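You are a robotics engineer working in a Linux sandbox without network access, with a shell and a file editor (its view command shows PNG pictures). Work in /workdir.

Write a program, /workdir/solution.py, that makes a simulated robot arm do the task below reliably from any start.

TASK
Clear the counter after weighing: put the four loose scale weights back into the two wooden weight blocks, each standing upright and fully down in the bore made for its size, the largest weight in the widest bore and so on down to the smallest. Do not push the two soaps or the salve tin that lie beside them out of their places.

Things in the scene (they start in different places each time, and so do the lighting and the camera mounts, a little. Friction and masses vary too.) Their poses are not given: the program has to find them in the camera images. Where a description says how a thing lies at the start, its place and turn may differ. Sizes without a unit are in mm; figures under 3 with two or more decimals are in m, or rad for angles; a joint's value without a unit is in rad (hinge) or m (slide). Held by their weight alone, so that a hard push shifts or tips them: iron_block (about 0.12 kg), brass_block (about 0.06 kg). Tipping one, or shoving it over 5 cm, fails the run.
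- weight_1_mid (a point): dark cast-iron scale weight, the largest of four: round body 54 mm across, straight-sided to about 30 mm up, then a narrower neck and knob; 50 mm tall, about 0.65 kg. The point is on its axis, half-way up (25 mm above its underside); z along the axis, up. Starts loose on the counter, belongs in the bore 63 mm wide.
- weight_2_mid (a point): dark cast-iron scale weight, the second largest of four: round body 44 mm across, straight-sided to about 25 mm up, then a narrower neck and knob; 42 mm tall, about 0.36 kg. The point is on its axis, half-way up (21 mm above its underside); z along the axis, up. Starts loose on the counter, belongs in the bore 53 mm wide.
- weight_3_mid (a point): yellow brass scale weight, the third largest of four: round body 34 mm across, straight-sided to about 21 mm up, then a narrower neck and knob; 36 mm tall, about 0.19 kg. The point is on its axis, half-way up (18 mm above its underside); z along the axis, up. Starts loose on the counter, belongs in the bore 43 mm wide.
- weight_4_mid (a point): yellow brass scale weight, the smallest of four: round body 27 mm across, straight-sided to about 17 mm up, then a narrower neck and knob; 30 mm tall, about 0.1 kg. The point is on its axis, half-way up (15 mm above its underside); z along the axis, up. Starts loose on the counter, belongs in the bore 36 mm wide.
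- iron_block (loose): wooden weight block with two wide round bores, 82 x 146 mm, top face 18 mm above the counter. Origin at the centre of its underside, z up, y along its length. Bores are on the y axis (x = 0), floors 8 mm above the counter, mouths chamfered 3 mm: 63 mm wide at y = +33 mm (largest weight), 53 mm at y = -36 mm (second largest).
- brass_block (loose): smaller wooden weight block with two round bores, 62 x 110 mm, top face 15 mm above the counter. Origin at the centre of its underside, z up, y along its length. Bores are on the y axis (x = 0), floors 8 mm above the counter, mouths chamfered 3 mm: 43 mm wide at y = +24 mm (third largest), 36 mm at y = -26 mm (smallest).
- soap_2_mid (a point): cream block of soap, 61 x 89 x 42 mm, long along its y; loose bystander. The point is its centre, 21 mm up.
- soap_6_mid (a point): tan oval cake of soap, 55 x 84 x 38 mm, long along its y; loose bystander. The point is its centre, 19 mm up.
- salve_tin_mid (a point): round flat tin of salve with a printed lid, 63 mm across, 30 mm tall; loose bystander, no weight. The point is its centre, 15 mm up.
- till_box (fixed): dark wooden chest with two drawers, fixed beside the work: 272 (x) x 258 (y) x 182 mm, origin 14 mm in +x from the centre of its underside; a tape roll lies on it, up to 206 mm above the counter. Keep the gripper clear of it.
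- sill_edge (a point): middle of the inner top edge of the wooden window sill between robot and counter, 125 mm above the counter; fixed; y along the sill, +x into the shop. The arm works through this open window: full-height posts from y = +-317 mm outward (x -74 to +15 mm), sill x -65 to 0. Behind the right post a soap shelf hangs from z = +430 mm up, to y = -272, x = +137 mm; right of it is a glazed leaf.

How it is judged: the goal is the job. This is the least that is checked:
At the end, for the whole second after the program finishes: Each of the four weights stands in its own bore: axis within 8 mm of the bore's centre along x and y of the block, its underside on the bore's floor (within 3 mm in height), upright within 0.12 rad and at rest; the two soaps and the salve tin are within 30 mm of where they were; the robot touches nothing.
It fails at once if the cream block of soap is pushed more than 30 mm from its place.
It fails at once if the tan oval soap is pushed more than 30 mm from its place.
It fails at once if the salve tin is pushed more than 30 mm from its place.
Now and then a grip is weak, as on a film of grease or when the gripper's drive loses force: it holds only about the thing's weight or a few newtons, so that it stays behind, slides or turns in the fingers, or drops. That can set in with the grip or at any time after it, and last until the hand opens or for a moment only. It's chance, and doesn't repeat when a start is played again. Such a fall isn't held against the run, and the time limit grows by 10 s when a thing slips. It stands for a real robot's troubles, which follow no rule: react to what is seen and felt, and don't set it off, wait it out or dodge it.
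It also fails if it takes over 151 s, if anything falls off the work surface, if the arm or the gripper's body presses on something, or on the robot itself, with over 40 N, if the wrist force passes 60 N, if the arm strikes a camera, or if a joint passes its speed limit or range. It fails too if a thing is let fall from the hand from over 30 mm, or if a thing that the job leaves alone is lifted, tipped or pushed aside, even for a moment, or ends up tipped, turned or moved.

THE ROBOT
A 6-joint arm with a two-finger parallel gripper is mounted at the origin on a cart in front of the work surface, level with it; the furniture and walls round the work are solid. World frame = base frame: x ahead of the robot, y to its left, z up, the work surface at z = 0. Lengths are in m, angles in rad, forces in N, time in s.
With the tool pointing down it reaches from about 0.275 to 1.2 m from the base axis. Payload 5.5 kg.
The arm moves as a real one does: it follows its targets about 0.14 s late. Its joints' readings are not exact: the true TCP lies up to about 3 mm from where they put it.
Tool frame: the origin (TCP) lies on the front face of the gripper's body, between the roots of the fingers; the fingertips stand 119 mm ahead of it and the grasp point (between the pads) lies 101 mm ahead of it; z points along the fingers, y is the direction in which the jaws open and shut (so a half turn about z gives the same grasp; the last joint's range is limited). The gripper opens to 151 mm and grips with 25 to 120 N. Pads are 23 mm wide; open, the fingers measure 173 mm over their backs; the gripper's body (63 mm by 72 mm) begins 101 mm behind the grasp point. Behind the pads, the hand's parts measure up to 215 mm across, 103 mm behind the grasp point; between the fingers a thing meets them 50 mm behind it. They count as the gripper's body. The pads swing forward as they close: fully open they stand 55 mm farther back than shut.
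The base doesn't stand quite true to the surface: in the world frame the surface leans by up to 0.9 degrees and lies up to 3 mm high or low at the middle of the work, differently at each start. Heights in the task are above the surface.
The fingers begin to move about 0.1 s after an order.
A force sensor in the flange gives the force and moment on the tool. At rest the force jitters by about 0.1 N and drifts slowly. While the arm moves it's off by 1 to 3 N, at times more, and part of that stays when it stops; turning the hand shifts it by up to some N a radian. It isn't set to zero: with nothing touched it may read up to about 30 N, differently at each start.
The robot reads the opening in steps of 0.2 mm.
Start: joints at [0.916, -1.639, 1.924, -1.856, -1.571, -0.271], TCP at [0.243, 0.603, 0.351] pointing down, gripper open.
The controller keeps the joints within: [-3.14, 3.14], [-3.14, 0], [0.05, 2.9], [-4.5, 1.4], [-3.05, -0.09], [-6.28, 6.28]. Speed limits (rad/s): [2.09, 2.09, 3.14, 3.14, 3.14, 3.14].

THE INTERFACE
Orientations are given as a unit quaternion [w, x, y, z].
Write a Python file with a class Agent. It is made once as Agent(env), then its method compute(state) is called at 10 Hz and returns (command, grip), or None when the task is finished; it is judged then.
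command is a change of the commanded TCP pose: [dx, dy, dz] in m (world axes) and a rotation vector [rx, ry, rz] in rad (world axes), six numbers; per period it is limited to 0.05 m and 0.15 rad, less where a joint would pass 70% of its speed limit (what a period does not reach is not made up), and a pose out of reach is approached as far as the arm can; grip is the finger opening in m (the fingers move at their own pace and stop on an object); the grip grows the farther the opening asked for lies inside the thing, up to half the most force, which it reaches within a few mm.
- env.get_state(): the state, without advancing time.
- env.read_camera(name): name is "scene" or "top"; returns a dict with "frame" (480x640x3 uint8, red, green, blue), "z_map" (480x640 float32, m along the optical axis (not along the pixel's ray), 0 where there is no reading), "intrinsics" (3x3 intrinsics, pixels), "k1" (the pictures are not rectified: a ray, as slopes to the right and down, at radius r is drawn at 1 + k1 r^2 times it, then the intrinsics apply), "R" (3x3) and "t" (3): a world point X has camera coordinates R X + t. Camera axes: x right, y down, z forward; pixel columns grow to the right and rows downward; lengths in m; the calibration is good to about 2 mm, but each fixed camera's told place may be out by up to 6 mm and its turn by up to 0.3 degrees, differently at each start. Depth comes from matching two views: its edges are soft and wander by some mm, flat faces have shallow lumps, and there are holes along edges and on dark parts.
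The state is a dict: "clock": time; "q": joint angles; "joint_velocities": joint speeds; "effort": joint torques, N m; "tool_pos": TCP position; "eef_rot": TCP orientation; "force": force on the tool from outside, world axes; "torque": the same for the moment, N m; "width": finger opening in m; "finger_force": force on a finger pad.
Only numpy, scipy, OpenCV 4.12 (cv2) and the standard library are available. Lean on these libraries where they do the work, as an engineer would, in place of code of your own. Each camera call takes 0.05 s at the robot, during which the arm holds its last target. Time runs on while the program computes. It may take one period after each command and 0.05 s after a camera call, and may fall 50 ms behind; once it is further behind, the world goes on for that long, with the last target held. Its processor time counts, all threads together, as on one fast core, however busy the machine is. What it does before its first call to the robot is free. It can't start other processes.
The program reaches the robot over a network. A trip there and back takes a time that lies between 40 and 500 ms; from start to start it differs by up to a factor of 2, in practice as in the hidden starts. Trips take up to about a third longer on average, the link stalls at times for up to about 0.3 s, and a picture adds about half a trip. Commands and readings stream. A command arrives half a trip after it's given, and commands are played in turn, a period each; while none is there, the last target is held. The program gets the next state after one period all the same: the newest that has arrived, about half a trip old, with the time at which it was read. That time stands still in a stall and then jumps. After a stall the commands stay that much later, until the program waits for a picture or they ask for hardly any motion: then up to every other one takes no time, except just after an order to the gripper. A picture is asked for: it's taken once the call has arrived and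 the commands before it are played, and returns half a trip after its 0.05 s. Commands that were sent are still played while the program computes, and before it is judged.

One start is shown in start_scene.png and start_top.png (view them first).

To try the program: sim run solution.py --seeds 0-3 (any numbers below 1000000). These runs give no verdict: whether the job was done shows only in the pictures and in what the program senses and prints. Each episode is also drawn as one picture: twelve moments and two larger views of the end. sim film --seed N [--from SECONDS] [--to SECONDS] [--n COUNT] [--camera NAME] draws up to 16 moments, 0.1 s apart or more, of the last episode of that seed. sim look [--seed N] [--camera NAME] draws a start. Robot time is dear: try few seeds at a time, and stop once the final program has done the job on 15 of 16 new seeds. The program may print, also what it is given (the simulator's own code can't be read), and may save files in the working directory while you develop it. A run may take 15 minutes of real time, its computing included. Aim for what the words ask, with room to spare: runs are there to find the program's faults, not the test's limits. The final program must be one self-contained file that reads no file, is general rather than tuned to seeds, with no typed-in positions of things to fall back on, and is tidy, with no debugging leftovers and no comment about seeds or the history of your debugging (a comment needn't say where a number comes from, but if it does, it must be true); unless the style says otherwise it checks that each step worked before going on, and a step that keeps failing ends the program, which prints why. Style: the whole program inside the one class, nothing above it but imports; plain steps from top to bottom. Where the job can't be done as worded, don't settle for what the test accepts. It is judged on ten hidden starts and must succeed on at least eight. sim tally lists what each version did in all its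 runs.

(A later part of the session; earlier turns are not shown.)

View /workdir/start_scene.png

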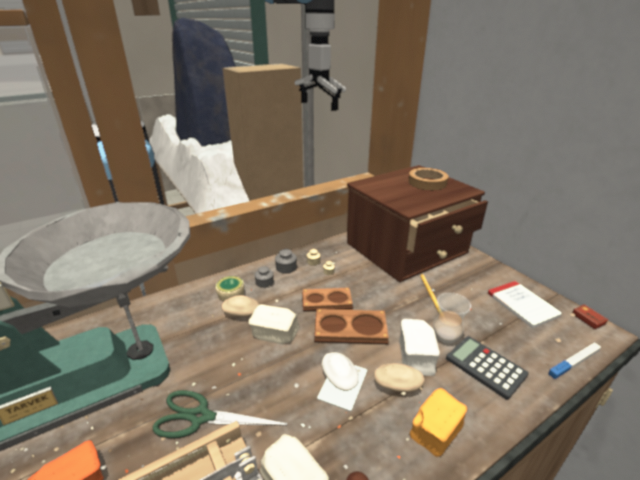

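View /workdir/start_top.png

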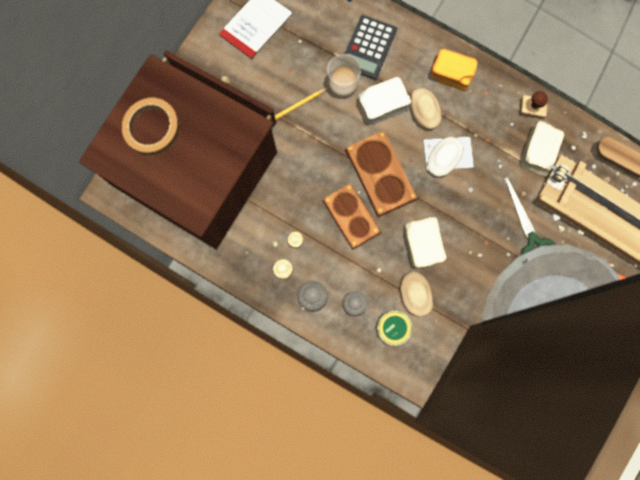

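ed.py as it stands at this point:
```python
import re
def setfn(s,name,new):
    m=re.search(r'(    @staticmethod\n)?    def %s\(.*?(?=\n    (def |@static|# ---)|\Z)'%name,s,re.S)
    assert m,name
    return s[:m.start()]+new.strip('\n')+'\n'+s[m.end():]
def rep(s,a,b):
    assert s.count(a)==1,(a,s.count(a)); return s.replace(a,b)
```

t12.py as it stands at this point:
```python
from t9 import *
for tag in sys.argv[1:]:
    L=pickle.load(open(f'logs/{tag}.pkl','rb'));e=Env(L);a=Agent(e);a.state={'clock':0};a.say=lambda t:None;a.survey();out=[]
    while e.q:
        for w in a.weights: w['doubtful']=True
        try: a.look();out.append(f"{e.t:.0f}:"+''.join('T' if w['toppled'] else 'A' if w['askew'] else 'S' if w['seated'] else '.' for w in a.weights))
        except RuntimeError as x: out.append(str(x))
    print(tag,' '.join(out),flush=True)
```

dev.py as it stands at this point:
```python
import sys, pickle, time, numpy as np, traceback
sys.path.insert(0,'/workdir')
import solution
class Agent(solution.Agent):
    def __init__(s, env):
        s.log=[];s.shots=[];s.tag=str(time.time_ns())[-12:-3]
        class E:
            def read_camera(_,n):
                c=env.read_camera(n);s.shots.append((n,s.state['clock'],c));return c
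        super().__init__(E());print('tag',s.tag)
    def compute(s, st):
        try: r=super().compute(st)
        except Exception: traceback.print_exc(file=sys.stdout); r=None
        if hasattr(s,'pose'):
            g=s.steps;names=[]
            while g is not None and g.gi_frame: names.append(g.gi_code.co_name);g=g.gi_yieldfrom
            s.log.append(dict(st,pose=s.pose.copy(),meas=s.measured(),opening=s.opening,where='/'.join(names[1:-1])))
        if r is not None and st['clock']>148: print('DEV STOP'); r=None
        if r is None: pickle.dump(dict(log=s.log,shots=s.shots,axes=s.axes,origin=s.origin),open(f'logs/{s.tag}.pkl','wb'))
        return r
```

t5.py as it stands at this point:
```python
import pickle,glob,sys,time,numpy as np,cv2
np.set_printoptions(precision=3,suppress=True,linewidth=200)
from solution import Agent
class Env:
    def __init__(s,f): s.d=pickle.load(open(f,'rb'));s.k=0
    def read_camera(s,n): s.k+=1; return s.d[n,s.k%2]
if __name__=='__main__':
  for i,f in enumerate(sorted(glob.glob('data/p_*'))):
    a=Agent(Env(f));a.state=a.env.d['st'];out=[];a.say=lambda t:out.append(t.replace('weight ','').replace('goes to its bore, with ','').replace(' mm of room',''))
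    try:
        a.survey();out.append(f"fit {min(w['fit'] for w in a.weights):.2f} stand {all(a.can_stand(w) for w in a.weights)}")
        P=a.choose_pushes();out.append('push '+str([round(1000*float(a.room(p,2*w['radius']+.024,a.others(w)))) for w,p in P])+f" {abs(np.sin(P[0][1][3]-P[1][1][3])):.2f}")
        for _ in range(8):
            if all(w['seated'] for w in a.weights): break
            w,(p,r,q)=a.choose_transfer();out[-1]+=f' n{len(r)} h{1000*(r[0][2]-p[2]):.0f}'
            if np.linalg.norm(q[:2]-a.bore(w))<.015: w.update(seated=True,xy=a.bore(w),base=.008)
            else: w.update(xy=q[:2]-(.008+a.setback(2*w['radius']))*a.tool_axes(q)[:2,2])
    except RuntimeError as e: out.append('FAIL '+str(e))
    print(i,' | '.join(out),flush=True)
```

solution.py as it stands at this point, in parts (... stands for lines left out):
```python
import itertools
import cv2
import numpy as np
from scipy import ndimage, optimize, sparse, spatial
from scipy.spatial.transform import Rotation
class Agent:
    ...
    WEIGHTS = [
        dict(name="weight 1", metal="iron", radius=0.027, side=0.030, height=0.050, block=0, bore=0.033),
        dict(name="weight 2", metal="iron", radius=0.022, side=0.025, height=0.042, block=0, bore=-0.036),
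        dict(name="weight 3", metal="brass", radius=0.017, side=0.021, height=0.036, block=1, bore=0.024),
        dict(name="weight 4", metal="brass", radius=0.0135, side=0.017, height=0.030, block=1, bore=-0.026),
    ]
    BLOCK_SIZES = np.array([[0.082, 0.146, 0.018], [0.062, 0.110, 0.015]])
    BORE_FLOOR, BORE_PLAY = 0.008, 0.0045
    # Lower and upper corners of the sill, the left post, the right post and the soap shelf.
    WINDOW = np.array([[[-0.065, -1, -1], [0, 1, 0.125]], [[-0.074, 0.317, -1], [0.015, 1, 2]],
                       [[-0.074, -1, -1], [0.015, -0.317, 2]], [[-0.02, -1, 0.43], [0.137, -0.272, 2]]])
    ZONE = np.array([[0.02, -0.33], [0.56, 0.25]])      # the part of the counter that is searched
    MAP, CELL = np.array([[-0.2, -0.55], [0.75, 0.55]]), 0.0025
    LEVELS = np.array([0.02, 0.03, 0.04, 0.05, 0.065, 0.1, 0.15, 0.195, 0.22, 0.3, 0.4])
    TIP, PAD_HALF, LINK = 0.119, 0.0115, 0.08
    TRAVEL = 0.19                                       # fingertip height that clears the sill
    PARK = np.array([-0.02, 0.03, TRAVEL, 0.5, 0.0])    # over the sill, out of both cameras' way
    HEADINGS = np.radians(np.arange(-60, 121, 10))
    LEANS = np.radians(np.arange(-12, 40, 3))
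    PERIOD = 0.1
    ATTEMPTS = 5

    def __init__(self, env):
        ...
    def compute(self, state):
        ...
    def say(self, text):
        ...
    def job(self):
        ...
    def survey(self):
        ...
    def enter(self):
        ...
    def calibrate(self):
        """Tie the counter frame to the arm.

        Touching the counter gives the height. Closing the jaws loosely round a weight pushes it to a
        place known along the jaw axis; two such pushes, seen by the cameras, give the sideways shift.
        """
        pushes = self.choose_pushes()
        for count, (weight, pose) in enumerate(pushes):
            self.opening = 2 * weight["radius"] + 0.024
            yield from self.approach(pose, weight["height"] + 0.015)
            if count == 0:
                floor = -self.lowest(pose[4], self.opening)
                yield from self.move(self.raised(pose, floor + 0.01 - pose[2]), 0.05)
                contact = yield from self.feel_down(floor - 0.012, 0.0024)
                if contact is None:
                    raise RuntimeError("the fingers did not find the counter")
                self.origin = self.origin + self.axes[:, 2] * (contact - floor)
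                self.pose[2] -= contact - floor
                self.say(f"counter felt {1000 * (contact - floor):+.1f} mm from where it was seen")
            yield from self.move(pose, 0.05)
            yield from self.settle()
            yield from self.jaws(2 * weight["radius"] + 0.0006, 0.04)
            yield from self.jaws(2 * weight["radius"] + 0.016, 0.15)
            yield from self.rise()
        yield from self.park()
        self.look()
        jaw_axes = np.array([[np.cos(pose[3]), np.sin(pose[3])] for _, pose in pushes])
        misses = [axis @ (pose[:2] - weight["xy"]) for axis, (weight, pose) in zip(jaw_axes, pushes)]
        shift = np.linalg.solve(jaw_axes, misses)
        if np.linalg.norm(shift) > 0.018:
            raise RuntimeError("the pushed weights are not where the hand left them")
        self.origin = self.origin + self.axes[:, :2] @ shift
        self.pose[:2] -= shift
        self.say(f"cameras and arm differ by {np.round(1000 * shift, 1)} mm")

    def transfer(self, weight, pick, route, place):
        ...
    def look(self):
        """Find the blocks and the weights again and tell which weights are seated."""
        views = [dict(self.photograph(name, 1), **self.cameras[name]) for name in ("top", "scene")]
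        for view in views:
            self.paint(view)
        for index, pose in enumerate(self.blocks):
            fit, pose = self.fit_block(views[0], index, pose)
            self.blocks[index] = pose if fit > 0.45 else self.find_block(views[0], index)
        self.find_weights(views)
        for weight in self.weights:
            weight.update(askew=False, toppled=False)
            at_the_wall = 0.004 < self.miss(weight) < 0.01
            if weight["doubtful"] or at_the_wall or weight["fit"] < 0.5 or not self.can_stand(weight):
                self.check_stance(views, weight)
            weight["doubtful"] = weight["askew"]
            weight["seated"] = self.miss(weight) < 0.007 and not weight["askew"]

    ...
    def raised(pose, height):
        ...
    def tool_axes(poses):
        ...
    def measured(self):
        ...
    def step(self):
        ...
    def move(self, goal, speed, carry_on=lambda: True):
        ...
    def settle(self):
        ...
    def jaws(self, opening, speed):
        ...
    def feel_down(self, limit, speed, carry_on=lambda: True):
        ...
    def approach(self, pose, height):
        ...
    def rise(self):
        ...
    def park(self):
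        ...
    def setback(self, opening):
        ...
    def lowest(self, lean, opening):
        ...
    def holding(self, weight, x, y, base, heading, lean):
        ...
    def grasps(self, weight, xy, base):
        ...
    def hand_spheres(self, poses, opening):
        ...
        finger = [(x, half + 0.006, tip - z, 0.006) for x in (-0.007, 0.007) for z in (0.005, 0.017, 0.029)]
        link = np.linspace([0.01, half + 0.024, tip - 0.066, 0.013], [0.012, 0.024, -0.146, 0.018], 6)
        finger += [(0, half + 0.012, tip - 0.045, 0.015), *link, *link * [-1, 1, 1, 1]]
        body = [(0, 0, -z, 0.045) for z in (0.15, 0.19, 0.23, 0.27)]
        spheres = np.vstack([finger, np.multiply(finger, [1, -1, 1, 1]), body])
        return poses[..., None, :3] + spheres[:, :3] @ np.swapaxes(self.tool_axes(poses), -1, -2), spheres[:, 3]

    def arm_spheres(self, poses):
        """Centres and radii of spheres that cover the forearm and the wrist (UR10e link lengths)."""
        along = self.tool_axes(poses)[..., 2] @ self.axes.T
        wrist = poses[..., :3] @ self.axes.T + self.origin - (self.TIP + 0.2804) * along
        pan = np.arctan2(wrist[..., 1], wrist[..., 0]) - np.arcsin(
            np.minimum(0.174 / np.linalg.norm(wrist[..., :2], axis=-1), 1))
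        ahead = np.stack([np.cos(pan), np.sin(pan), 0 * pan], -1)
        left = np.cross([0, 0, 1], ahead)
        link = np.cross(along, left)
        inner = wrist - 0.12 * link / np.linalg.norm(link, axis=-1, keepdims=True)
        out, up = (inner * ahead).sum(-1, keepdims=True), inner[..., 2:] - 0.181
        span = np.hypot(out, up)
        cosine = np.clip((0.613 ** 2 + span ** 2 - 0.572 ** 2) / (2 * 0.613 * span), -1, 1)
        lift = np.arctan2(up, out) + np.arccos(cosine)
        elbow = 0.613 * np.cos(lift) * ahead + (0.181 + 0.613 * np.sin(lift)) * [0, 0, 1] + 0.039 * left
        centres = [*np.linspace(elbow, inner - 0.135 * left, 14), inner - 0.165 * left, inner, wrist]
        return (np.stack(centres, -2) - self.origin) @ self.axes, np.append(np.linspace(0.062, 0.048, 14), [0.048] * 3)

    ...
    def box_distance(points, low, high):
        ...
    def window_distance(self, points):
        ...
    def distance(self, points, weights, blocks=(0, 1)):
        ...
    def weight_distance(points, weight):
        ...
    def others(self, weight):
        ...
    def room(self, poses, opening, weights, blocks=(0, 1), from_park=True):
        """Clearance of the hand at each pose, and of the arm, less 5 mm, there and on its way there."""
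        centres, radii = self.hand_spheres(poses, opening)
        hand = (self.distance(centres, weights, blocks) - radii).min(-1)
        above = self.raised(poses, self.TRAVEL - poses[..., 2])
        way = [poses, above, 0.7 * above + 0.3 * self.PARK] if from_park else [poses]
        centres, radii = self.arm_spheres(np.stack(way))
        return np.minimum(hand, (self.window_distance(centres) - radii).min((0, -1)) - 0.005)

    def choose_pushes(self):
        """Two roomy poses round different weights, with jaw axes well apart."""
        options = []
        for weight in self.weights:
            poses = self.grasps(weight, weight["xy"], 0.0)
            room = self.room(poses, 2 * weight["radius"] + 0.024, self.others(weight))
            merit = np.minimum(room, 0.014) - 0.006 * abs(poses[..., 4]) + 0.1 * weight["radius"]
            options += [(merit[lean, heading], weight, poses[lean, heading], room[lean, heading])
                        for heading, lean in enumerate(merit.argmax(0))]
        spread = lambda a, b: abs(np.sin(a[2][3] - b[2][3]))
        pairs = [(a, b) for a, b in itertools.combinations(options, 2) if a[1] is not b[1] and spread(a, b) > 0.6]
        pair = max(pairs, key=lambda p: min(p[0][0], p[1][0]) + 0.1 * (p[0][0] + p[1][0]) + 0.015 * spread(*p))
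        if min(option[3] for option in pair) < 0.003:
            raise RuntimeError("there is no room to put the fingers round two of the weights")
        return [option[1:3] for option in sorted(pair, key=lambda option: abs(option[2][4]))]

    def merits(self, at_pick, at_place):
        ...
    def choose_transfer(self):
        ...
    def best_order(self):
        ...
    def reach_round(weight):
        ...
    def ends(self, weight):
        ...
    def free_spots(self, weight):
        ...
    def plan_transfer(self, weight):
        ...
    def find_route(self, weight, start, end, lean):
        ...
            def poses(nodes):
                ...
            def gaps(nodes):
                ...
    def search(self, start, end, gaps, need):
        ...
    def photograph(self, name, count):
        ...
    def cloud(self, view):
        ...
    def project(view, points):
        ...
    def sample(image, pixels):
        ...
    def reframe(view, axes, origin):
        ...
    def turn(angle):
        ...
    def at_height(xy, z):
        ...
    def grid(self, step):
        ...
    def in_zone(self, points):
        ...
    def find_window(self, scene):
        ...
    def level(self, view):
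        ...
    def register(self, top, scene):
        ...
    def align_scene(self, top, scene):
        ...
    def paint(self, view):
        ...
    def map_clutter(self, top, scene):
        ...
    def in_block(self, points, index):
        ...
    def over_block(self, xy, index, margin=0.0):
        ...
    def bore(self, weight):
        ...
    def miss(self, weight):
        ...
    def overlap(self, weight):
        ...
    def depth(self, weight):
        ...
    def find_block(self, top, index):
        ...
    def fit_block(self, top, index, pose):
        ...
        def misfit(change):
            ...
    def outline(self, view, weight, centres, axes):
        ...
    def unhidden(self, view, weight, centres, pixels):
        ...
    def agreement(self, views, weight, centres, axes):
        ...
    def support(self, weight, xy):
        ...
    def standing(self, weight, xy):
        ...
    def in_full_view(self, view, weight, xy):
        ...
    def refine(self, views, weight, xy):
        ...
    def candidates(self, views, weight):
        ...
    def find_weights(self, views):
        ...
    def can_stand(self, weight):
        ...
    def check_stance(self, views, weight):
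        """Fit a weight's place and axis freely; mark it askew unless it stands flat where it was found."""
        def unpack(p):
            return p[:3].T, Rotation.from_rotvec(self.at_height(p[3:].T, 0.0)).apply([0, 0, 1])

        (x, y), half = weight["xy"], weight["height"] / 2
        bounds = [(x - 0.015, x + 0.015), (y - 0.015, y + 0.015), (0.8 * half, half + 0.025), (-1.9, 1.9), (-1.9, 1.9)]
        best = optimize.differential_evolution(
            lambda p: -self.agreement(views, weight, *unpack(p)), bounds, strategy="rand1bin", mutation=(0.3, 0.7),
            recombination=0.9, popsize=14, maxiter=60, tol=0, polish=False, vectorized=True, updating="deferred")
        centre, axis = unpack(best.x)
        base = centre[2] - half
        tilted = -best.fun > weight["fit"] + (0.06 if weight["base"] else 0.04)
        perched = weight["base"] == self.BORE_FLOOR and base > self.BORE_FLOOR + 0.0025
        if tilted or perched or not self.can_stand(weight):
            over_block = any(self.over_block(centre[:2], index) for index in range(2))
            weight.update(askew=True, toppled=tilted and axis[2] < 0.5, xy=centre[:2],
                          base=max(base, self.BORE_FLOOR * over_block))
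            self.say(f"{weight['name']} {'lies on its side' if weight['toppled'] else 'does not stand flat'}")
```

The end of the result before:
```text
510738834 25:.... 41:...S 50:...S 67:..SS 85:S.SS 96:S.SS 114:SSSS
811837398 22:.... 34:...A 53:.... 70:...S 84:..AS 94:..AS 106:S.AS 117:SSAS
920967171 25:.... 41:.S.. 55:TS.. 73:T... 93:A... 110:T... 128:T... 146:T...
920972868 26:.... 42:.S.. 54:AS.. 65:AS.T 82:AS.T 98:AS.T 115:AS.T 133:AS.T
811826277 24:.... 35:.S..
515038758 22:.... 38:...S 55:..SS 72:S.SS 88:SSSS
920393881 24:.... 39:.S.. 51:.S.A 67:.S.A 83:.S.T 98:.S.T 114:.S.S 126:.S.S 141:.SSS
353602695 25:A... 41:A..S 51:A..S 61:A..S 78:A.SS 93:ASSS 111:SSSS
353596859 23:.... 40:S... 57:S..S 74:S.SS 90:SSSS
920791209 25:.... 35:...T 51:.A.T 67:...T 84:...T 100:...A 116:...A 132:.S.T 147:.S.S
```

```bash
cd /workdir; cat > e14.py <<'E'
from ed import *
s=open('solution.py').read()
s=rep(s,'''        tilted = -best.fun > weight["fit"] + (0.06 if weight["base"] else 0.04)
''','''        gain, lying = -best.fun - weight["fit"], axis[2] < 0.5
        tilted = gain > (0.04 if lying else 0.06)
''')
s=rep(s,'toppled=tilted and axis[2] < 0.5','toppled=lying and gain > 0.06')
s=rep(s,'''        for weight in self.weights:
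            weight.update(askew=False, toppled=False)
''','''        for weight in self.weights:
            if weight["toppled"]:
                continue
            weight["askew"] = False
''')
s=rep(s,'''            weight["seated"] = self.miss(weight) < 0.007 and not weight["askew"]''','''            weight["seated"] = self.miss(weight) < 0.007 and not weight["askew"]''')
open('solution.py','w').write(s)
E
python3 e14.py; for t in "920972868 920791209" "920967171 920393881" "811837398 353602695"; do OMP_NUM_THREADS=1 timeout 600 python3 t12.py $t & done; wait; md5sum solution.py; timeout 3000 sim run solution.py --seeds 2000-2007 | tee final1.txt
```

```text
920972868 26:.... 42:.S.. 54:AS.. 65:AS.T 82:AS.T 98:AS.T 115:AS.T 133:AS.T
920967171 25:.... 41:.S.. 55:TS.. 73:T... 93:T... 110:T... 128:T... 146:T...
811837398 22:.... 34:...A 53:.... 70:...S 84:..AS 94:..AS 106:S.AS 117:SSAS
920791209 25:.... 35:...T 51:.A.T 67:...T 84:...T 100:...T 116:...T 132:.S.T 147:.S.T
353602695 25:.... 41:...S 51:...S 61:...S 78:..SS 93:.SSS 111:SSSS
920393881 24:.... 39:.S.. 51:.S.T 67:.S.T 83:.S.T 98:.S.T 114:.S.T 126:.S.T 141:.SST
358a044a0a070a844d394b104ae34763  solution.py
seed 2000: ran (88.03 s, 6.31 s of it while the program computed)
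  peaks (forces smoothed over 0.04 s; joint_speed as a share of its limit): {'wrist_N': 18.17, 'joint_speed': 0.56}
  printed:
     16.6 s  counter felt -8.3 mm from where it was seen
     27.5 s  cameras and arm differ by [-4.8 -5.7] mm
     27.5 s  weight 2 goes to its bore, with 13 mm of room
     41.7 s  weight 2 touched down +1.2 mm from the planned height
     44.9 s  weight 1 goes to its bore, with 4 mm of room
     60.0 s  weight 1 touched down +1.2 mm from the planned height
     63.2 s  weight 3 goes to a free spot, with 13 mm of room
     75.7 s  weight 3 touched down +0.5 mm from the planned height
     78.8 s  weight 3 goes to its bore, with 10 mm of room
    Giving up: the arm does not reach its target
seed 2001: ran (116.98 s, 8.39 s of it while the program computed)
  peaks (forces smoothed over 0.04 s; joint_speed as a share of its limit): {'wrist_N': 29.53, 'joint_speed': 0.45}
  printed:
     14.6 s  counter felt +1.1 mm from where it was seen
     26.2 s  cameras and arm differ by [ 4.1 -6.9] mm
     26.2 s  weight 2 goes to its bore, with 13 mm of room
     40.7 s  weight 2 touched down +0.8 mm from the planned height
     44.1 s  weight 1 goes to a free spot, with 13 mm of room
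     60.0 s  weight 1 touched down +0.8 mm from the planned height
     63.1 s  weight 1 goes to its bore, with 11 mm of room
     80.2 s  weight 1 touched down +4.0 mm from the planned height
     83.5 s  weight 4 goes to its bore, with 12 mm of room
     95.3 s  weight 4 touched down -1.0 mm from the planned height
     98.5 s  weight 3 goes to its bore, with 12 mm of room
    111.3 s  weight 3 touched down +0.7 mm from the planned height
    114.6 s  all four weights stand in their bores, [0.5, 2.3, 2.0, 1.4] mm off centre
seed 2002: ran (114.9 s, 6.41 s of it while the program computed)
  peaks (forces smoothed over 0.04 s; joint_speed as a share of its limit): {'wrist_N': 22.28, 'joint_speed': 0.44}
  printed:
     12.3 s  counter felt +1.1 mm from where it was seen
     24.4 s  cameras and arm differ by [ 3.2 -5.2] mm
     24.4 s  weight 2 goes to its bore, with 10 mm of room
     39.3 s  weight 2 touched down +1.3 mm from the planned height
     42.7 s  weight 1 goes to a free spot, with 14 mm of room
     57.2 s  weight 1 touched down -0.2 mm from the planned height
     60.1 s  weight 1 goes to its bore, with 10 mm of room
     77.1 s  weight 1 touched down +1.6 mm from the planned height
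     80.9 s  weight 3 goes to its bore, with 13 mm of room
     94.1 s  weight 3 touched down +1.6 mm from the planned height
     97.4 s  weight 4 goes to its bore, with 5 mm of room
    109.2 s  weight 4 touched down +0.9 mm from the planned height
    112.4 s  all four weights stand in their bores, [1.2, 1.2, 1.4, 0.9] mm off centre
seed 2003: ran (96.84 s, 6.78 s of it while the program computed)
  peaks (forces smoothed over 0.04 s; joint_speed as a share of its limit): {'wrist_N': 19.76, 'joint_speed': 0.44}
  printed:
     13.4 s  counter felt +0.9 mm from where it was seen
     25.5 s  cameras and arm differ by [4.4 0.4] mm
     25.5 s  weight 2 goes to its bore, with 13 mm of room
     38.9 s  weight 2 touched down +1.5 mm from the planned height
     42.2 s  weight 1 goes to its bore, with 8 mm of room
     60.4 s  weight 1 touched down +1.5 mm from the planned height
     63.9 s  weight 3 goes to its bore, with 11 mm of room
     76.8 s  weight 3 touched down +1.1 mm from the planned height
     79.5 s  weight 4 goes to its bore, with 12 mm of room
     91.0 s  weight 4 touched down +0.4 mm from the planned height
     93.9 s  all four weights stand in their bores, [1.2, 1.6, 1.9, 0.5] mm off centre
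seed 2004: ran (99.24 s, 5.26 s of it while the program computed)
  peaks (forces smoothed over 0.04 s; joint_speed as a share of its limit): {'wrist_N': 23.33, 'joint_speed': 0.44}
  printed:
     15.8 s  counter felt -4.3 mm from where it was seen
     27.4 s  cameras and arm differ by [-1.4 -2. ] mm
     27.4 s  weight 2 goes to its bore, with 12 mm of room
     41.5 s  weight 2 touched down +1.0 mm from the planned height
     44.9 s  weight 1 goes to its bore, with 12 mm of room
     60.9 s  weight 1 touched down +6.1 mm from the planned height
     64.3 s  weight 3 goes to its bore, with 12 mm of room
     77.4 s  weight 3 touched down +0.7 mm from the planned height
     80.5 s  weight 4 goes to its bore, with 10 mm of room
     93.6 s  weight 4 touched down -1.5 mm from the planned height
     96.7 s  all four weights stand in their bores, [1.5, 0.8, 0.5, 0.2] mm off centre
seed 2005: ran (115.77 s, 7.5 s of it while the program computed)
  peaks (forces smoothed over 0.04 s; joint_speed as a share of its limit): {'wrist_N': 20.19, 'joint_speed': 0.41}
  printed:
     15.3 s  counter felt -4.1 mm from where it was seen
     27.4 s  cameras and arm differ by [ 2.5 -5. ] mm
     27.4 s  weight 4 goes to a free spot, with 12 mm of room
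     41.5 s  weight 4 touched down +2.2 mm from the planned height
     44.8 s  weight 1 goes to its bore, with 17 mm of room
     58.8 s  weight 1 touched down +2.5 mm from the planned height
     61.7 s  weight 4 goes to its bore, with 12 mm of room
     75.1 s  weight 4 touched down -0.0 mm from the planned height
     78.5 s  weight 3 goes to its bore, with 13 mm of room
     91.4 s  weight 3 touched down +1.8 mm from the planned height
     94.8 s  weight 2 goes to its bore, with 6 mm of room
    110.5 s  weight 2 touched down +0.6 mm from the planned height
    113.3 s  all four weights stand in their bores, [0.9, 0.8, 0.8, 0.3] mm off centre
seed 2006: ran (99.29 s, 7.44 s of it while the program computed)
  peaks (forces smoothed over 0.04 s; joint_speed as a share of its limit): {'wrist_N': 15.19, 'joint_speed': 0.4}
  printed:
     13.2 s  counter felt +4.3 mm from where it was seen
     25.1 s  cameras and arm differ by [-3.1 -4.8] mm
     25.1 s  weight 4 goes to its bore, with 13 mm of room
     38.1 s  weight 4 touched down +0.6 mm from the planned height
     41.6 s  weight 3 goes to its bore, with 7 mm of room
     57.4 s  weight 3 touched down +0.4 mm from the planned height
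     61.1 s  weight 1 goes to its bore, with 14 mm of room
     77.2 s  weight 1 touched down +0.9 mm from the planned height
     80.4 s  weight 2 goes to its bore, with 10 mm of room
     93.8 s  weight 2 touched down -0.0 mm from the planned height
     96.9 s  all four weights stand in their bores, [1.1, 2.1, 2.2, 3.1] mm off centre
seed 2007: ran (98.11 s, 6.99 s of it while the program computed)
  peaks (forces smoothed over 0.04 s; joint_speed as a share of its limit): {'wrist_N': 13.2, 'joint_speed': 0.46}
  printed:
     13.5 s  counter felt -2.3 mm from where it was seen
     25.5 s  cameras and arm differ by [2.7 0.9] mm
     25.5 s  weight 2 goes to its bore, with 12 mm of room
     39.5 s  weight 2 touched down +1.3 mm from the planned height
     42.9 s  weight 1 goes to its bore, with 13 mm of room
     59.7 s  weight 1 touched down +2.4 mm from the planned height
     63.1 s  weight 3 goes to its bore, with 13 mm of room
     75.7 s  weight 3 touched down +1.5 mm from the planned height
     78.8 s  weight 4 goes to its bore, with 12 mm of room
     92.6 s  weight 4 touched down +0.2 mm from the planned height
     95.6 s  all four weights stand in their bores, [0.8, 1.0, 1.0, 0.6] mm off centre
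seed 2000 drawn, picture: /workdir/pics/film_73_2000.png
seed 2001 drawn, picture: /workdir/pics/film_73_2001.png
seed 2002 drawn, picture: /workdir/pics/film_73_2002.png
seed 2003 drawn, picture: /workdir/pics/film_73_2003.png
seed 2004 drawn, picture: /workdir/pics/film_73_2004.png
seed 2005 drawn, picture: /workdir/pics/film_73_2005.png
seed 2006 drawn, picture: /workdir/pics/film_73_2006.png
seed 2007 drawn, picture: /workdir/pics/film_73_2007.png
8 run
```

```bash
cd /workdir; timeout 1000 sim run dev.py --seeds 2000 | tee r.txt | tail -8; T=$(grep -o 'tag [0-9]*' r.txt | cut -d' ' -f2); python3 - $T <<'E'
import pickle,sys,numpy as np
np.set_printoptions(precision=2,suppress=True,linewidth=220,floatmode='fixed')
L=pickle.load(open(f'logs/{sys.argv[1]}.pkl','rb'))['log']
V=np.array([abs(s['joint_velocities'])/[2.09,2.09,3.14,3.14,3.14,3.14] for s in L]);i=V.max(1).argmax();print(V.max(0),L[i]['clock'])
for s in L[i-9:i+45:2]: print(f"{s['clock']:.1f} {s['where'][-20:]:20s}",s['pose']*[1e3,1e3,1e3,57.3,57.3],(s['meas']-s['pose'])*[1e3,1e3,1e3,57.3,57.3],s['q'],s['joint_velocities'])
E
```

```text
     45.0 s  weight 1 goes to its bore, with 5 mm of room
     59.9 s  weight 1 touched down +1.2 mm from the planned height
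     63.2 s  weight 3 goes to a free spot, with 13 mm of room
     75.7 s  weight 3 touched down +0.5 mm from the planned height
     78.7 s  weight 3 goes to its bore, with 10 mm of room
    Giving up: the arm does not reach its target
seed 2000 drawn, picture: /workdir/pics/film_74_2000.png
1 run
[0.54 0.37 0.16 0.33 0.34 0.56] 81.45
80.5 ansfer/approach/move [ 37.82  -0.27 190.00  60.81  13.73] [-32.39  16.90  -0.14 -18.02  -7.71] [ 0.19 -1.99  2.26 -1.84 -1.69 -1.59] [ 0.12  0.04  0.02 -0.16 -0.35 -0.73]
80.7 ansfer/approach/move [ 62.13 -13.00 190.00  74.33  19.50] [-37.62  19.76  -0.29 -20.95  -8.99] [ 0.22 -1.99  2.28 -1.89 -1.76 -1.76] [ 0.10 -0.07  0.15 -0.36 -0.40 -0.99]
81.0 ansfer/approach/move [ 86.44 -25.73 190.00  87.85  25.27] [-36.55  19.56  -0.32 -20.43  -8.83] [ 0.23 -2.03  2.33 -2.00 -1.84 -2.01] [-0.03 -0.24  0.34 -0.64 -0.30 -1.29]
81.2 ansfer/approach/move [108.78 -37.43 190.00 100.28  30.58] [-34.61  18.78  -0.35 -19.29  -8.43] [ 0.20 -2.09  2.42 -2.15 -1.87 -2.30] [-0.29 -0.41  0.48 -0.84  0.00 -1.57]
81.3 ansfer/approach/move [127.17 -47.06 190.00 110.51  34.95] [-31.65  16.86  -0.53 -17.50  -7.77] [ 0.11 -2.18  2.51 -2.30 -1.83 -2.61] [-0.64 -0.53  0.50 -0.77  0.46 -1.72]
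81.5 ansfer/approach/move [139.66 -53.60 190.00 117.45  37.91] [-24.07  12.05  -0.97 -12.97  -5.93] [-0.06 -2.30  2.60 -2.42 -1.69 -2.96] [-1.04 -0.64  0.42 -0.34  0.94 -1.71]
81.8 ansfer/approach/move [144.26 -56.01 190.00 120.01  39.00] [-12.32   5.47  -1.07  -6.28  -3.02] [-0.29 -2.43  2.67 -2.43 -1.48 -3.28] [-1.08 -0.59  0.23  0.22  1.02 -1.37]
81.9 ansfer/approach/move [144.26 -56.01 163.30 120.01  39.00] [-2.82  0.86 26.24 -1.41 -0.72] [-0.45 -2.52  2.70 -2.38 -1.32 -3.48] [-0.53 -0.28  0.08  0.24  0.49 -0.63]
82.1 ansfer/approach/move [144.26 -56.01 108.33 120.01  39.00] [-0.07 -0.20 76.24 -0.14 -0.05] [-0.50 -2.54  2.71 -2.36 -1.28 -3.54] [-0.05 -0.00  0.07 -0.06  0.05 -0.06]
82.3 ansfer/approach/move [144.26 -56.01  62.78 120.01  39.00] [ 0.86  0.01 96.98 -0.01  0.07] [-0.50 -2.52  2.76 -2.43 -1.27 -3.55] [-0.02  0.23  0.38 -0.60  0.01 -0.02]
82.5 transfer/move        [144.26 -56.01  53.56 120.01  39.00] [ 1.37  0.06 49.23  0.01  0.02] [-0.51 -2.43  2.85 -2.62 -1.27 -3.55] [ 0.01  0.63  0.43 -1.03 -0.01  0.00]
82.7 transfer/move        [144.26 -56.01  42.34 120.01  39.00] [ 3.07  2.69 28.51 -0.03 -0.56] [-0.48 -2.29  2.89 -2.79 -1.29 -3.53] [ 0.15  0.54  0.06 -0.59 -0.11  0.11]
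83.0 transfer/move        [144.26 -56.01  27.29 120.01  39.00] [ 5.15  5.01 35.91 -0.04 -0.90] [-0.46 -2.23  2.90 -2.85 -1.30 -3.52] [ 0.08  0.25 -0.00 -0.25 -0.06  0.06]
83.1 transfer/move        [144.26 -56.01  16.08 120.01  39.00] [ 7.88  7.66 40.63 -0.06 -1.25] [-0.44 -2.17  2.90 -2.91 -1.32 -3.50] [ 0.13  0.40  0.00 -0.39 -0.09  0.10]
83.3 transfer/settle      [144.26 -56.01  14.32 120.01  39.00] [11.26 11.18 33.13 -0.11 -1.73] [-0.42 -2.09  2.90 -2.99 -1.34 -3.48] [ 0.11  0.39 -0.00 -0.38 -0.08  0.09]
83.5 transfer/settle      [144.26 -56.01  14.32 120.01  39.00] [13.47 13.68 26.16 -0.14 -2.05] [-0.40 -2.03  2.90 -3.05 -1.35 -3.47] [ 0.05  0.16  0.00 -0.16 -0.03  0.03]
83.7 transfer/settle      [144.26 -56.01  14.32 120.01  39.00] [13.97 14.24 24.66 -0.15 -2.10] [-0.40 -2.02  2.90 -3.06 -1.35 -3.47] [ 0.00  0.01 -0.00 -0.01 -0.00  0.00]
83.9 transfer/settle      [144.26 -56.01  14.32 120.01  39.00] [14.01 14.29 24.62 -0.15 -2.10] [-0.40 -2.02  2.90 -3.06 -1.35 -3.47] [-0.00  0.00 -0.00  0.00 -0.00  0.00]
84.1 transfer/settle      [144.26 -56.01  14.32 120.01  39.00] [14.01 14.29 24.62 -0.15 -2.10] [-0.40 -2.02  2.90 -3.06 -1.35 -3.47] [ 0.00 -0.00  0.00 -0.00 -0.00 -0.00]
84.3 transfer/settle      [144.26 -56.01  14.32 120.01  39.00] [14.02 14.28 24.62 -0.15 -2.10] [-0.40 -2.01  2.90 -3.06 -1.35 -3.47] [ 0.00  0.00 -0.00 -0.00  0.00 -0.00]
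84.4 transfer/settle      [144.26 -56.01  14.32 120.01  39.00] [14.03 14.28 24.64 -0.15 -2.09] [-0.40 -2.01  2.90 -3.06 -1.35 -3.47] [ 0.00 -0.00 -0.00  0.00 -0.00  0.00]
84.7 transfer/settle      [144.26 -56.01  14.32 120.01  39.00] [14.03 14.28 24.63 -0.15 -2.10] [-0.40 -2.01  2.90 -3.06 -1.35 -3.47] [-0.00 -0.00  0.00  0.00  0.00  0.00]
85.0 transfer/settle      [144.26 -56.01  14.32 120.01  39.00] [13.99 14.29 24.61 -0.15 -2.10] [-0.40 -2.01  2.90 -3.06 -1.35 -3.47] [-0.00 -0.00 -0.00 -0.00 -0.00  0.00]
85.1 transfer/settle      [144.26 -56.01  14.32 120.01  39.00] [14.03 14.29 24.63 -0.15 -2.10] [-0.40 -2.01  2.90 -3.06 -1.35 -3.47] [-0.00 -0.00  0.00  0.00  0.00  0.00]
85.3 transfer/settle      [144.26 -56.01  14.32 120.01  39.00] [14.02 14.27 24.62 -0.15 -2.10] [-0.40 -2.01  2.90 -3.06 -1.35 -3.47] [ 0.00 -0.00  0.00 -0.00 -0.00 -0.00]
85.5 transfer/settle      [144.26 -56.01  14.32 120.01  39.00] [14.03 14.27 24.64 -0.15 -2.09] [-0.40 -2.01  2.90 -3.06 -1.35 -3.47] [ 0.00  0.00  0.00  0.00 -0.00  0.00]
85.8 transfer/settle      [144.26 -56.01  14.32 120.01  39.00] [14.01 14.26 24.61 -0.15 -2.10] [-0.40 -2.02  2.90 -3.06 -1.35 -3.47] [-0.00 -0.00 -0.00  0.00 -0.00  0.00]
```

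```bash
cd /workdir; cat > e15.py <<'E'
from ed import *
s=open('solution.py').read()
s=rep(s,'''    def arm_spheres(self, poses):
        """Centres and radii of spheres that cover the forearm and the wrist (UR10e link lengths)."""
''','''    def arm_room(self, poses):
        """Room to spare between the arm and the window, and before the elbow folds to its limit.

        Spheres cover the forearm and the wrist; the link lengths are those of a UR10e.
        """
''')
s=rep(s,'''        return (np.stack(centres, -2) - self.origin) @ self.axes, np.append(np.linspace(0.062, 0.048, 14), [0.048] * 3)
''','''        radii = np.append(np.linspace(0.062, 0.048, 14), [0.048] * 3)
        gaps = self.window_distance((np.stack(centres, -2) - self.origin) @ self.axes) - radii
        return np.minimum(gaps.min(-1) - 0.005, span[..., 0] - self.LEAST_SPAN)
''')
s=rep(s,'''        centres, radii = self.arm_spheres(np.stack(way))
        return np.minimum(hand, (self.window_distance(centres) - radii).min((0, -1)) - 0.005)
''','''        return np.minimum(hand, self.arm_room(np.stack(way)).min(0))
''')
s=rep(s,"and of the arm, less 5 mm, there","and of the arm there")
s=rep(s,"    TRAVEL = 0.19 ","    LEAST_SPAN = 0.21                                   # shoulder to wrist; the elbow is then at about 2.8 rad\n    TRAVEL = 0.19 ")
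s=rep(s,"    TIP, PAD_HALF, LINK = 0.119, 0.0115, 0.08\n","    TIP, PAD_HALF, LINK = 0.119, 0.0115, 0.08           # TCP to fingertips, half a pad's width, finger link\n")
s=rep(s,"floor + 0.01 - pose[2]), 0.05)","floor + 0.012 - pose[2]), 0.05)")
s=rep(s,"self.feel_down(floor - 0.012,","self.feel_down(floor - 0.015,")
open('solution.py','w').write(s)
E
python3 e15.py; cat > t13.py <<'E'
from t5 import *
from scipy.spatial.transform import Rotation as Ro
def joints(a,P):
    T=a.axes@a.tool_axes(P);al=T[...,2];W=P[:,:3]@a.axes.T+a.origin-(.119+.2804)*al
    pan=np.arctan2(W[:,1],W[:,0])-np.arcsin(.174/np.hypot(W[:,0],W[:,1]));ah=np.c_[np.cos(pan),np.sin(pan),0*pan];le=np.cross([0,0,1],ah)
    li=np.cross(al,le);li/=np.linalg.norm(li,axis=1)[:,None];I=W-.12*li;o,u=(I*ah).sum(1),I[:,2]-.181;sp=np.hypot(o,u)
    q3=np.pi-np.arccos((.613**2+.572**2-sp**2)/(2*.613*.572));q2=-(np.arctan2(u,o)+np.arccos((.613**2+sp**2-.572**2)/(2*.613*sp)))
    q4=-np.arctan2(li[:,2],(li*ah).sum(1))-q2-q3;q5=np.arccos((al*le).sum(1));q6=np.unwrap(np.arctan2((li*T[...,0]).sum(1),(li*T[...,1]).sum(1)))
    return np.c_[pan,q2,q3,q4,q5,q6]
fs=sorted(glob.glob('data/p_*'))+sorted(glob.glob('old/p_*'))
for i in range(int(sys.argv[1]),len(fs),4):
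    a=Agent(Env(fs[i]));a.state=a.env.d['st'];out=[];a.say=lambda t:out.append(t.replace('weight ','').replace('goes to its bore, with ','').replace('goes to a free spot, with','F').replace(' mm of room',''))
    P=[];a.step=lambda:iter([P.append(a.pose.copy())]);a.settle=lambda:iter([]);run=lambda g:list(g)
    try:
        a.survey();run(a.enter())
        for w,p in a.choose_pushes(): run(a.approach(p,w['height']+.015));run(a.move(p,.05));run(a.rise())
        run(a.park())
        for _ in range(8):
            if all(w['seated'] for w in a.weights): break
            w,(p,r,q)=a.choose_transfer();run(a.approach(p,w['height']+.005));run(a.move(p,.08))
            for x in r+[q]: run(a.move(x,.13))
            run(a.rise());run(a.park())
            if np.linalg.norm(q[:2]-a.bore(w))<.015: w.update(seated=True,xy=a.bore(w),base=.008)
            else: w.update(xy=q[:2]-(.008+a.setback(2*w['radius']))*a.tool_axes(q)[:2,2])
    except RuntimeError as e: out.append('FAIL '+str(e))
    P=np.array(P);Q=joints(a,P);V=abs(np.diff(Q,axis=0)).max(0)/.1/[2.09,2.09,3.14,3.14,3.14,3.14]
    c,rad=a.hand_spheres(P[P[:,2]>.1],.07)
    print(i,'|'.join(out),f'  elbow {Q[:,2].max():.2f} speed {V.max():.2f}@{V.argmax()} arm {1000*a.arm_room(P).min():.0f} high-hand {1000*(a.distance(c,[],())-rad).min():.0f}',flush=True)
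E
for k in 0 1 2 3; do OMP_NUM_THREADS=1 timeout 900 python3 t13.py $k > p$k.txt 2>&1 & done; wait; cat p?.txt | sort -n
```

```text
0 1 12|4 12|2 13|3 13   elbow 2.52 speed 0.39@5 arm 12 high-hand 25
1 2 15|1 10|3 12|4 10   elbow 2.72 speed 0.42@5 arm 11 high-hand 10
2 2 14|1 6|4 12|3 14   elbow 2.62 speed 0.44@5 arm 10 high-hand 10
3 2 13|1 8|4 10|3 11   elbow 2.65 speed 0.41@5 arm 5 high-hand 5
4 4 13|3 10|2 12|1 10   elbow 2.60 speed 0.39@5 arm 11 high-hand 10
5 4 F 10|4 11|3 8|2 15|1 10   elbow 2.62 speed 0.49@5 arm 10 high-hand -6
6 1 13|2 12|4 11|3 9   elbow 2.50 speed 0.38@5 arm 8 high-hand 2
7 1 11|4 9|2 12|3 12   elbow 2.72 speed 0.48@5 arm 9 high-hand -3
8 3 13|4 10|2 18|1 F 12|1 12   elbow 2.55 speed 0.45@5 arm 8 high-hand 15
9 2 9|1 4|4 19|3 4   elbow 2.58 speed 0.39@5 arm 3 high-hand 3
10 2 12|1 11|4 14|3 11   elbow 2.53 speed 0.39@5 arm 10 high-hand 29
11 4 13|3 4|1 14|2 11   elbow 2.70 speed 0.44@5 arm 4 high-hand 4
12 2 14|1 10|3 13|4 11   elbow 2.65 speed 0.46@5 arm 9 high-hand 18
13 2 11|1 9|4 17|3 4   elbow 2.66 speed 0.46@5 arm 4 high-hand -0
14 1 6|2 5|3 12|4 11   elbow 2.57 speed 0.45@5 arm -5 high-hand -1
15 2 8|1 9|4 5|3 8   elbow 2.63 speed 0.41@5 arm 6 high-hand 16
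16 4 F 4|4 10|3 10|2 16|1 11   elbow 2.65 speed 0.47@5 arm 9 high-hand 2
17 4 11|2 12|3 8|1 14   elbow 2.49 speed 0.43@5 arm 8 high-hand 18
18 2 15|1 15|4 13|3 7   elbow 2.56 speed 0.41@5 arm 9 high-hand 5
19 4 15|3 F 10|1 14|3 14|2 14   elbow 2.57 speed 0.37@5 arm 9 high-hand 8
20 2 16|4 F 12|4 14|3 8|1 5   elbow 2.58 speed 0.44@5 arm 6 high-hand 5
21 4 12|3 12|1 12|2 10   elbow 2.51 speed 0.47@5 arm 8 high-hand 7
22 3 15|4 6|1 13|2 8   elbow 2.65 speed 0.50@5 arm 5 high-hand 15
23 1 11|2 8|4 11|3 7   elbow 2.69 speed 0.44@5 arm 9 high-hand 6
24 4 12|3 7|1 14|2 13   elbow 2.54 speed 0.47@5 arm 9 high-hand 9
25 1 10|2 10|3 13|4 11   elbow 2.65 speed 0.46@5 arm 8 high-hand 4
26 4 6|3 3|1 9|2 6   elbow 2.72 speed 0.45@5 arm 5 high-hand -1
27 2 12|1 12|4 F 14|4 13|3 8   elbow 2.56 speed 0.45@5 arm 6 high-hand 8
28 1 7|3 12|2 10|4 12   elbow 2.60 speed 0.41@1 arm 7 high-hand 14
29 2 8|1 12|4 6|3 11   elbow 2.53 speed 0.40@5 arm 6 high-hand 16
30 2 12|1 F 11|1 11|3 12|4 6   elbow 2.50 speed 0.41@5 arm 6 high-hand 10
31 2 12|1 11|3 15|4 12   elbow 2.69 speed 0.47@5 arm 9 high-hand 7
32 4 13|3 9|2 17|1 12   elbow 2.65 speed 0.40@5 arm 9 high-hand 10
33 4 13|2 13|3 12|1 15   elbow 2.59 speed 0.43@5 arm 12 high-hand 16
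34 4 12|3 14|2 13|1 12   elbow 2.49 speed 0.44@5 arm 5 high-hand 14
35 4 14|3 11|1 12|2 8   elbow 2.66 speed 0.51@5 arm 5 high-hand 7
36 2 10|1 12|4 12|3 F 12|3 12   elbow 2.49 speed 0.48@5 arm 10 high-hand 5
37 1 14|2 8|3 17|4 11   elbow 2.62 speed 0.45@5 arm 10 high-hand 7
38 4 14|3 7|2 13|1 12   elbow 2.62 speed 0.38@5 arm 7 high-hand 9
39 1 11|4 12|3 11|2 12   elbow 2.53 speed 0.44@5 arm 10 high-hand 17
40 1 2|3 11|4 11|2 9   elbow 2.51 speed 0.45@5 arm 1 high-hand 5
41 4 12|3 6|1 13|2 6   elbow 2.59 speed 0.44@5 arm 5 high-hand 5
42 2 F 6|2 12|1 10|4 14|3 13   elbow 2.60 speed 0.45@5 arm 6 high-hand -2
43 2 13|1 8|3 14|4 8   elbow 2.48 speed 0.44@5 arm 8 high-hand 14
```

```bash
cd /workdir; cat > e16.py <<'E'
from ed import *
s=open('solution.py').read()
s=rep(s,"    TRAVEL = 0.19                                       # fingertip height that clears the sill\n","    TRAVEL = 0.205                                      # fingertip height that clears the sill and the till's edge\n")
s=rep(s,'''        way = [poses, above, 0.7 * above + 0.3 * self.PARK] if from_park else [poses]
''','''        way = [poses, *np.linspace(above, self.PARK, 8)[:5]] if from_park else [poses]
''')
open('solution.py','w').write(s)
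E
python3 e16.py; sed -i "s/arm {1000\*a.arm_room(P).min():.0f}/arm {1000*a.arm_room(P).min():.0f}@z{P[a.arm_room(P).argmin(),2]:.2f}/" t13.py; for k in 0 1 2 3; do OMP_NUM_THREADS=1 timeout 900 python3 t13.py $k > p$k.txt 2>&1 & done; wait; cat p?.txt | sort -n; awk 'length>120{print FNR}' solution.py
```

```text
0 1 12|4 12|2 13|3 13   elbow 2.52 speed 0.39@5 arm 12@z0.02 high-hand 25
1 2 15|1 10|3 12|4 10   elbow 2.72 speed 0.42@5 arm 11@z0.02 high-hand 10
2 2 14|1 6|4 12|3 14   elbow 2.62 speed 0.44@5 arm 10@z0.02 high-hand 10
3 2 13|1 8|4 10|3 11   elbow 2.65 speed 0.41@5 arm 5@z0.20 high-hand 5
4 4 13|3 10|2 12|1 10   elbow 2.60 speed 0.39@5 arm 11@z0.04 high-hand 10
5 4 F 10|4 11|3 8|2 15|1 10   elbow 2.62 speed 0.49@5 arm 10@z0.06 high-hand -6
6 1 13|2 12|4 11|3 9   elbow 2.50 speed 0.38@5 arm 8@z0.03 high-hand 2
7 1 11|4 9|2 12|3 12   elbow 2.72 speed 0.48@5 arm 9@z0.18 high-hand -3
8 3 13|4 10|2 18|1 F 12|1 12   elbow 2.55 speed 0.45@5 arm 8@z0.06 high-hand 15
9 2 9|1 4|4 19|3 4   elbow 2.58 speed 0.39@5 arm 3@z0.03 high-hand 5
10 2 12|1 11|4 14|3 11   elbow 2.53 speed 0.39@5 arm 10@z0.04 high-hand 29
11 4 13|3 3|1 14|2 11   elbow 2.70 speed 0.44@5 arm 3@z0.20 high-hand 4
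12 2 14|1 10|3 13|4 11   elbow 2.65 speed 0.46@5 arm 9@z0.04 high-hand 18
13 2 11|1 9|4 17|3 4   elbow 2.66 speed 0.46@5 arm 4@z0.04 high-hand -1
14 1 1|2 5|3 12|4 11   elbow 2.75 speed 0.53@5 arm 1@z0.02 high-hand -1
15 2 8|1 9|4 5|3 8   elbow 2.63 speed 0.41@5 arm 6@z0.02 high-hand 16
16 4 F 4|4 10|3 10|2 16|1 11   elbow 2.65 speed 0.47@5 arm 9@z0.04 high-hand 2
17 4 11|2 12|3 8|1 14   elbow 2.49 speed 0.43@5 arm 8@z0.02 high-hand 18
18 2 15|1 15|4 13|3 7   elbow 2.56 speed 0.41@5 arm 9@z0.02 high-hand 6
19 4 15|3 F 10|1 14|3 14|2 14   elbow 2.57 speed 0.37@5 arm 9@z0.03 high-hand 9
20 2 16|4 F 12|4 14|3 8|1 5   elbow 2.58 speed 0.44@5 arm 6@z0.06 high-hand 5
21 4 12|3 12|1 12|2 10   elbow 2.51 speed 0.47@5 arm 8@z0.06 high-hand 7
22 4 13|3 10|1 13|2 8   elbow 2.65 speed 0.50@5 arm 7@z0.14 high-hand 15
23 1 11|2 8|4 11|3 7   elbow 2.69 speed 0.44@5 arm 9@z0.04 high-hand 6
24 4 12|3 7|1 14|2 13   elbow 2.54 speed 0.47@5 arm 9@z0.02 high-hand 9
25 1 10|2 10|3 13|4 11   elbow 2.65 speed 0.46@5 arm 8@z0.04 high-hand 4
26 4 6|3 3|1 9|2 6   elbow 2.72 speed 0.45@5 arm 5@z0.20 high-hand -1
27 2 12|1 12|4 F 14|4 13|3 6   elbow 2.56 speed 0.45@5 arm 6@z0.03 high-hand 8
28 1 7|3 12|2 10|4 12   elbow 2.60 speed 0.41@1 arm 7@z0.02 high-hand 14
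29 2 8|1 12|4 6|3 11   elbow 2.53 speed 0.40@5 arm 6@z0.02 high-hand 18
30 2 12|1 F 11|1 11|3 12|4 6   elbow 2.50 speed 0.41@5 arm 6@z0.04 high-hand 10
31 2 12|1 11|3 15|4 12   elbow 2.69 speed 0.47@5 arm 9@z0.04 high-hand 7
32 4 13|3 9|2 17|1 12   elbow 2.65 speed 0.40@5 arm 9@z0.04 high-hand 10
33 4 13|2 13|3 12|1 15   elbow 2.59 speed 0.43@5 arm 12@z0.06 high-hand 16
34 4 12|3 14|2 13|1 12   elbow 2.49 speed 0.44@5 arm 5@z0.04 high-hand 14
35 4 14|3 9|1 12|2 8   elbow 2.66 speed 0.51@5 arm 6@z0.04 high-hand 7
36 2 10|1 12|4 12|3 F 12|3 12   elbow 2.49 speed 0.48@5 arm 10@z0.05 high-hand 6
37 1 14|2 8|3 17|4 11   elbow 2.62 speed 0.45@5 arm 10@z0.04 high-hand 7
38 4 14|3 7|2 13|1 12   elbow 2.62 speed 0.38@5 arm 7@z0.01 high-hand 9
39 1 11|4 12|3 12|2 12   elbow 2.53 speed 0.44@5 arm 9@z0.04 high-hand 17
40 1 2|3 11|4 11|2 9   elbow 2.51 speed 0.45@5 arm 1@z0.05 high-hand 5
41 4 12|3 6|1 13|2 6   elbow 2.59 speed 0.44@5 arm 5@z0.04 high-hand 5
42 2 F 6|2 12|1 10|4 14|3 13   elbow 2.60 speed 0.45@5 arm 6@z0.14 high-hand -2
43 2 13|1 8|3 14|4 8   elbow 2.48 speed 0.44@5 arm 8@z0.04 high-hand 14
```

```bash
cd /workdir; python3 - <<'E'
from ed import *
s=open('t13.py').read()
s=rep(s,"P.append(a.pose.copy())","(P.append(a.pose.copy()),O.append(a.opening))");s=rep(s,"    P=[];","    P=[];O=[];")
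s=rep(s,"choose_pushes(): run(","choose_pushes(): a.opening=2*w['radius']+.024;run(")
s=rep(s,"a.choose_transfer();run(","a.choose_transfer();a.opening=a.reach_round(w);run(")
s=rep(s,"            for x in r+[q]: run(a.move(x,.13))\n","            a.opening=2*w['radius']\n            for x in r+[q]: run(a.move(x,.13))\n            a.opening+=.008\n")
s=s[:s.index("    c,rad=")]+'''    G=[]
    for p,o in zip(P,O): c,rad=a.hand_spheres(p,o);G.append((a.distance(c,[],())-rad).min())
    print(i,f'hand {1000*min(G):.0f}',P[np.argmin(G)],flush=True)
'''
s=rep(s,"range(int(sys.argv[1]),len(fs),4)","map(int,sys.argv[1:])")
open('t14.py','w').write(s)
E
for k in "5 7" "13 14" "26 42" "6 16"; do OMP_NUM_THREADS=1 timeout 600 python3 t14.py $k & done; wait
```

```text
13 hand 8 [0.223 0.049 0.039 1.047 0.209]
6 hand 6 [0.128 0.028 0.084 0.661 0.419]
5 hand 6 [0.189 0.012 0.044 0.98  0.628]
26 hand 5 [0.136 0.085 0.13  2.094 0.576]
14 hand 2 [0.362 0.069 0.028 1.745 0.681]
16 hand 3 [0.1   0.075 0.037 0.524 0.052]
7 hand 9 [0.152 0.09  0.127 2.094 0.576]
42 hand 6 [0.085 0.062 0.012 1.222 0.314]
```

```bash
cd /workdir; md5sum solution.py; timeout 900 sim run solution.py --seeds 2000 | tee final2.txt | grep -v "goes to"; timeout 2500 sim run solution.py --seeds 3000-3007 | tee -a final2.txt | grep -v "goes to\|printed\|drawn\|touched down [+-][0-2]\."
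```

```text
ab222e712c232bc39f149b6d5b0ca3f2  solution.py
seed 2000: ran (111.52 s, 7.0 s of it while the program computed)
  peaks (forces smoothed over 0.04 s; joint_speed as a share of its limit): {'wrist_N': 17.16, 'joint_speed': 0.47}
  printed:
     17.9 s  counter felt -8.2 mm from where it was seen
     29.1 s  cameras and arm differ by [-4.8 -5.8] mm
     43.2 s  weight 2 touched down +1.3 mm from the planned height
     59.4 s  weight 3 touched down +0.6 mm from the planned height
     76.9 s  weight 1 touched down +1.2 mm from the planned height
     92.3 s  weight 3 touched down +0.7 mm from the planned height
    106.5 s  weight 4 touched down +0.6 mm from the planned height
    109.3 s  all four weights stand in their bores, [2.8, 2.0, 1.0, 2.5] mm off centre
seed 2000 drawn, picture: /workdir/pics/film_75_2000.png
1 run
seed 3000: stopped at 74.86 s: the force at the wrist passed 60 N (74.86 s, 6.58 s of it while the program computed)
  peaks (forces smoothed over 0.04 s; joint_speed as a share of its limit): {'wrist_N': 64.61, 'joint_speed': 0.49}
     14.4 s  counter felt -1.2 mm from where it was seen
     25.8 s  cameras and arm differ by [ 3.  -4.7] mm
     50.8 s  weight 2 slipped from the fingers
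seed 3001: ran (105.08 s, 6.28 s of it while the program computed)
  peaks (forces smoothed over 0.04 s; joint_speed as a share of its limit): {'wrist_N': 15.81, 'joint_speed': 0.4}
     14.0 s  counter felt -0.3 mm from where it was seen
     26.6 s  cameras and arm differ by [-1.6  1.4] mm
     33.0 s  weight 2 slipped from the fingers
    102.6 s  all four weights stand in their bores, [0.4, 1.0, 0.9, 0.9] mm off centre
seed 3002: ran (114.37 s, 8.21 s of it while the program computed)
  peaks (forces smoothed over 0.04 s; joint_speed as a share of its limit): {'wrist_N': 23.58, 'joint_speed': 0.43}
     15.2 s  counter felt -2.8 mm from where it was seen
     26.9 s  cameras and arm differ by [ 0.4 -2.2] mm
     85.5 s  weight 3 slipped from the fingers
     94.3 s  weight 3 slipped from the fingers
    111.6 s  all four weights stand in their bores, [1.6, 0.9, 0.7, 1.1] mm off centre
seed 3003: ran (112.8 s, 6.4 s of it while the program computed)
  peaks (forces smoothed over 0.04 s; joint_speed as a share of its limit): {'wrist_N': 12.38, 'joint_speed': 0.44}
     13.5 s  counter felt +0.7 mm from where it was seen
     26.0 s  cameras and arm differ by [ 0.7 -3.9] mm
    110.4 s  all four weights stand in their bores, [1.1, 0.7, 1.1, 1.6] mm off centre
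seed 3004: ran (129.65 s, 9.33 s of it while the program computed)
  peaks (forces smoothed over 0.04 s; joint_speed as a share of its limit): {'wrist_N': 19.72, 'joint_speed': 0.41}
     12.6 s  counter felt +3.0 mm from where it was seen
     23.9 s  cameras and arm differ by [ 3.9 -6. ] mm
     84.2 s  weight 3 slipped from the fingers
     92.7 s  weight 3 slipped from the fingers
    127.1 s  all four weights stand in their bores, [0.4, 0.9, 1.5, 1.5] mm off centre
seed 3005: ran (88.34 s, 6.66 s of it while the program computed)
  peaks (forces smoothed over 0.04 s; joint_speed as a share of its limit): {'wrist_N': 23.37, 'joint_speed': 0.41}
     13.5 s  counter felt +3.3 mm from where it was seen
     24.9 s  cameras and arm differ by [-3.6 -0.8] mm
     39.0 s  weight 1 touched down +4.9 mm from the planned height
     86.0 s  all four weights stand in their bores, [0.7, 0.4, 0.5, 0.6] mm off centre
seed 3006: ran (102.84 s, 6.9 s of it while the program computed)
  peaks (forces smoothed over 0.04 s; joint_speed as a share of its limit): {'wrist_N': 26.11, 'joint_speed': 0.44}
     11.7 s  counter felt +4.2 mm from where it was seen
     24.2 s  cameras and arm differ by [ 3.2 -1.8] mm
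     83.5 s  weight 4 slipped from the fingers
    100.6 s  all four weights stand in their bores, [0.3, 1.3, 1.4, 0.7] mm off centre
seed 3007: ran (121.53 s, 11.0 s of it while the program computed)
  peaks (forces smoothed over 0.04 s; joint_speed as a share of its limit): {'wrist_N': 15.24, 'joint_speed': 0.45}
     16.2 s  counter felt +0.8 mm from where it was seen
     27.8 s  cameras and arm differ by [ 3.  -3.5] mm
     54.6 s  weight 1 slipped from the fingers
     84.6 s  weight 3 slipped from the fingers
    118.9 s  all four weights stand in their bores, [0.9, 1.4, 1.2, 0.7] mm off centre
8 run
```

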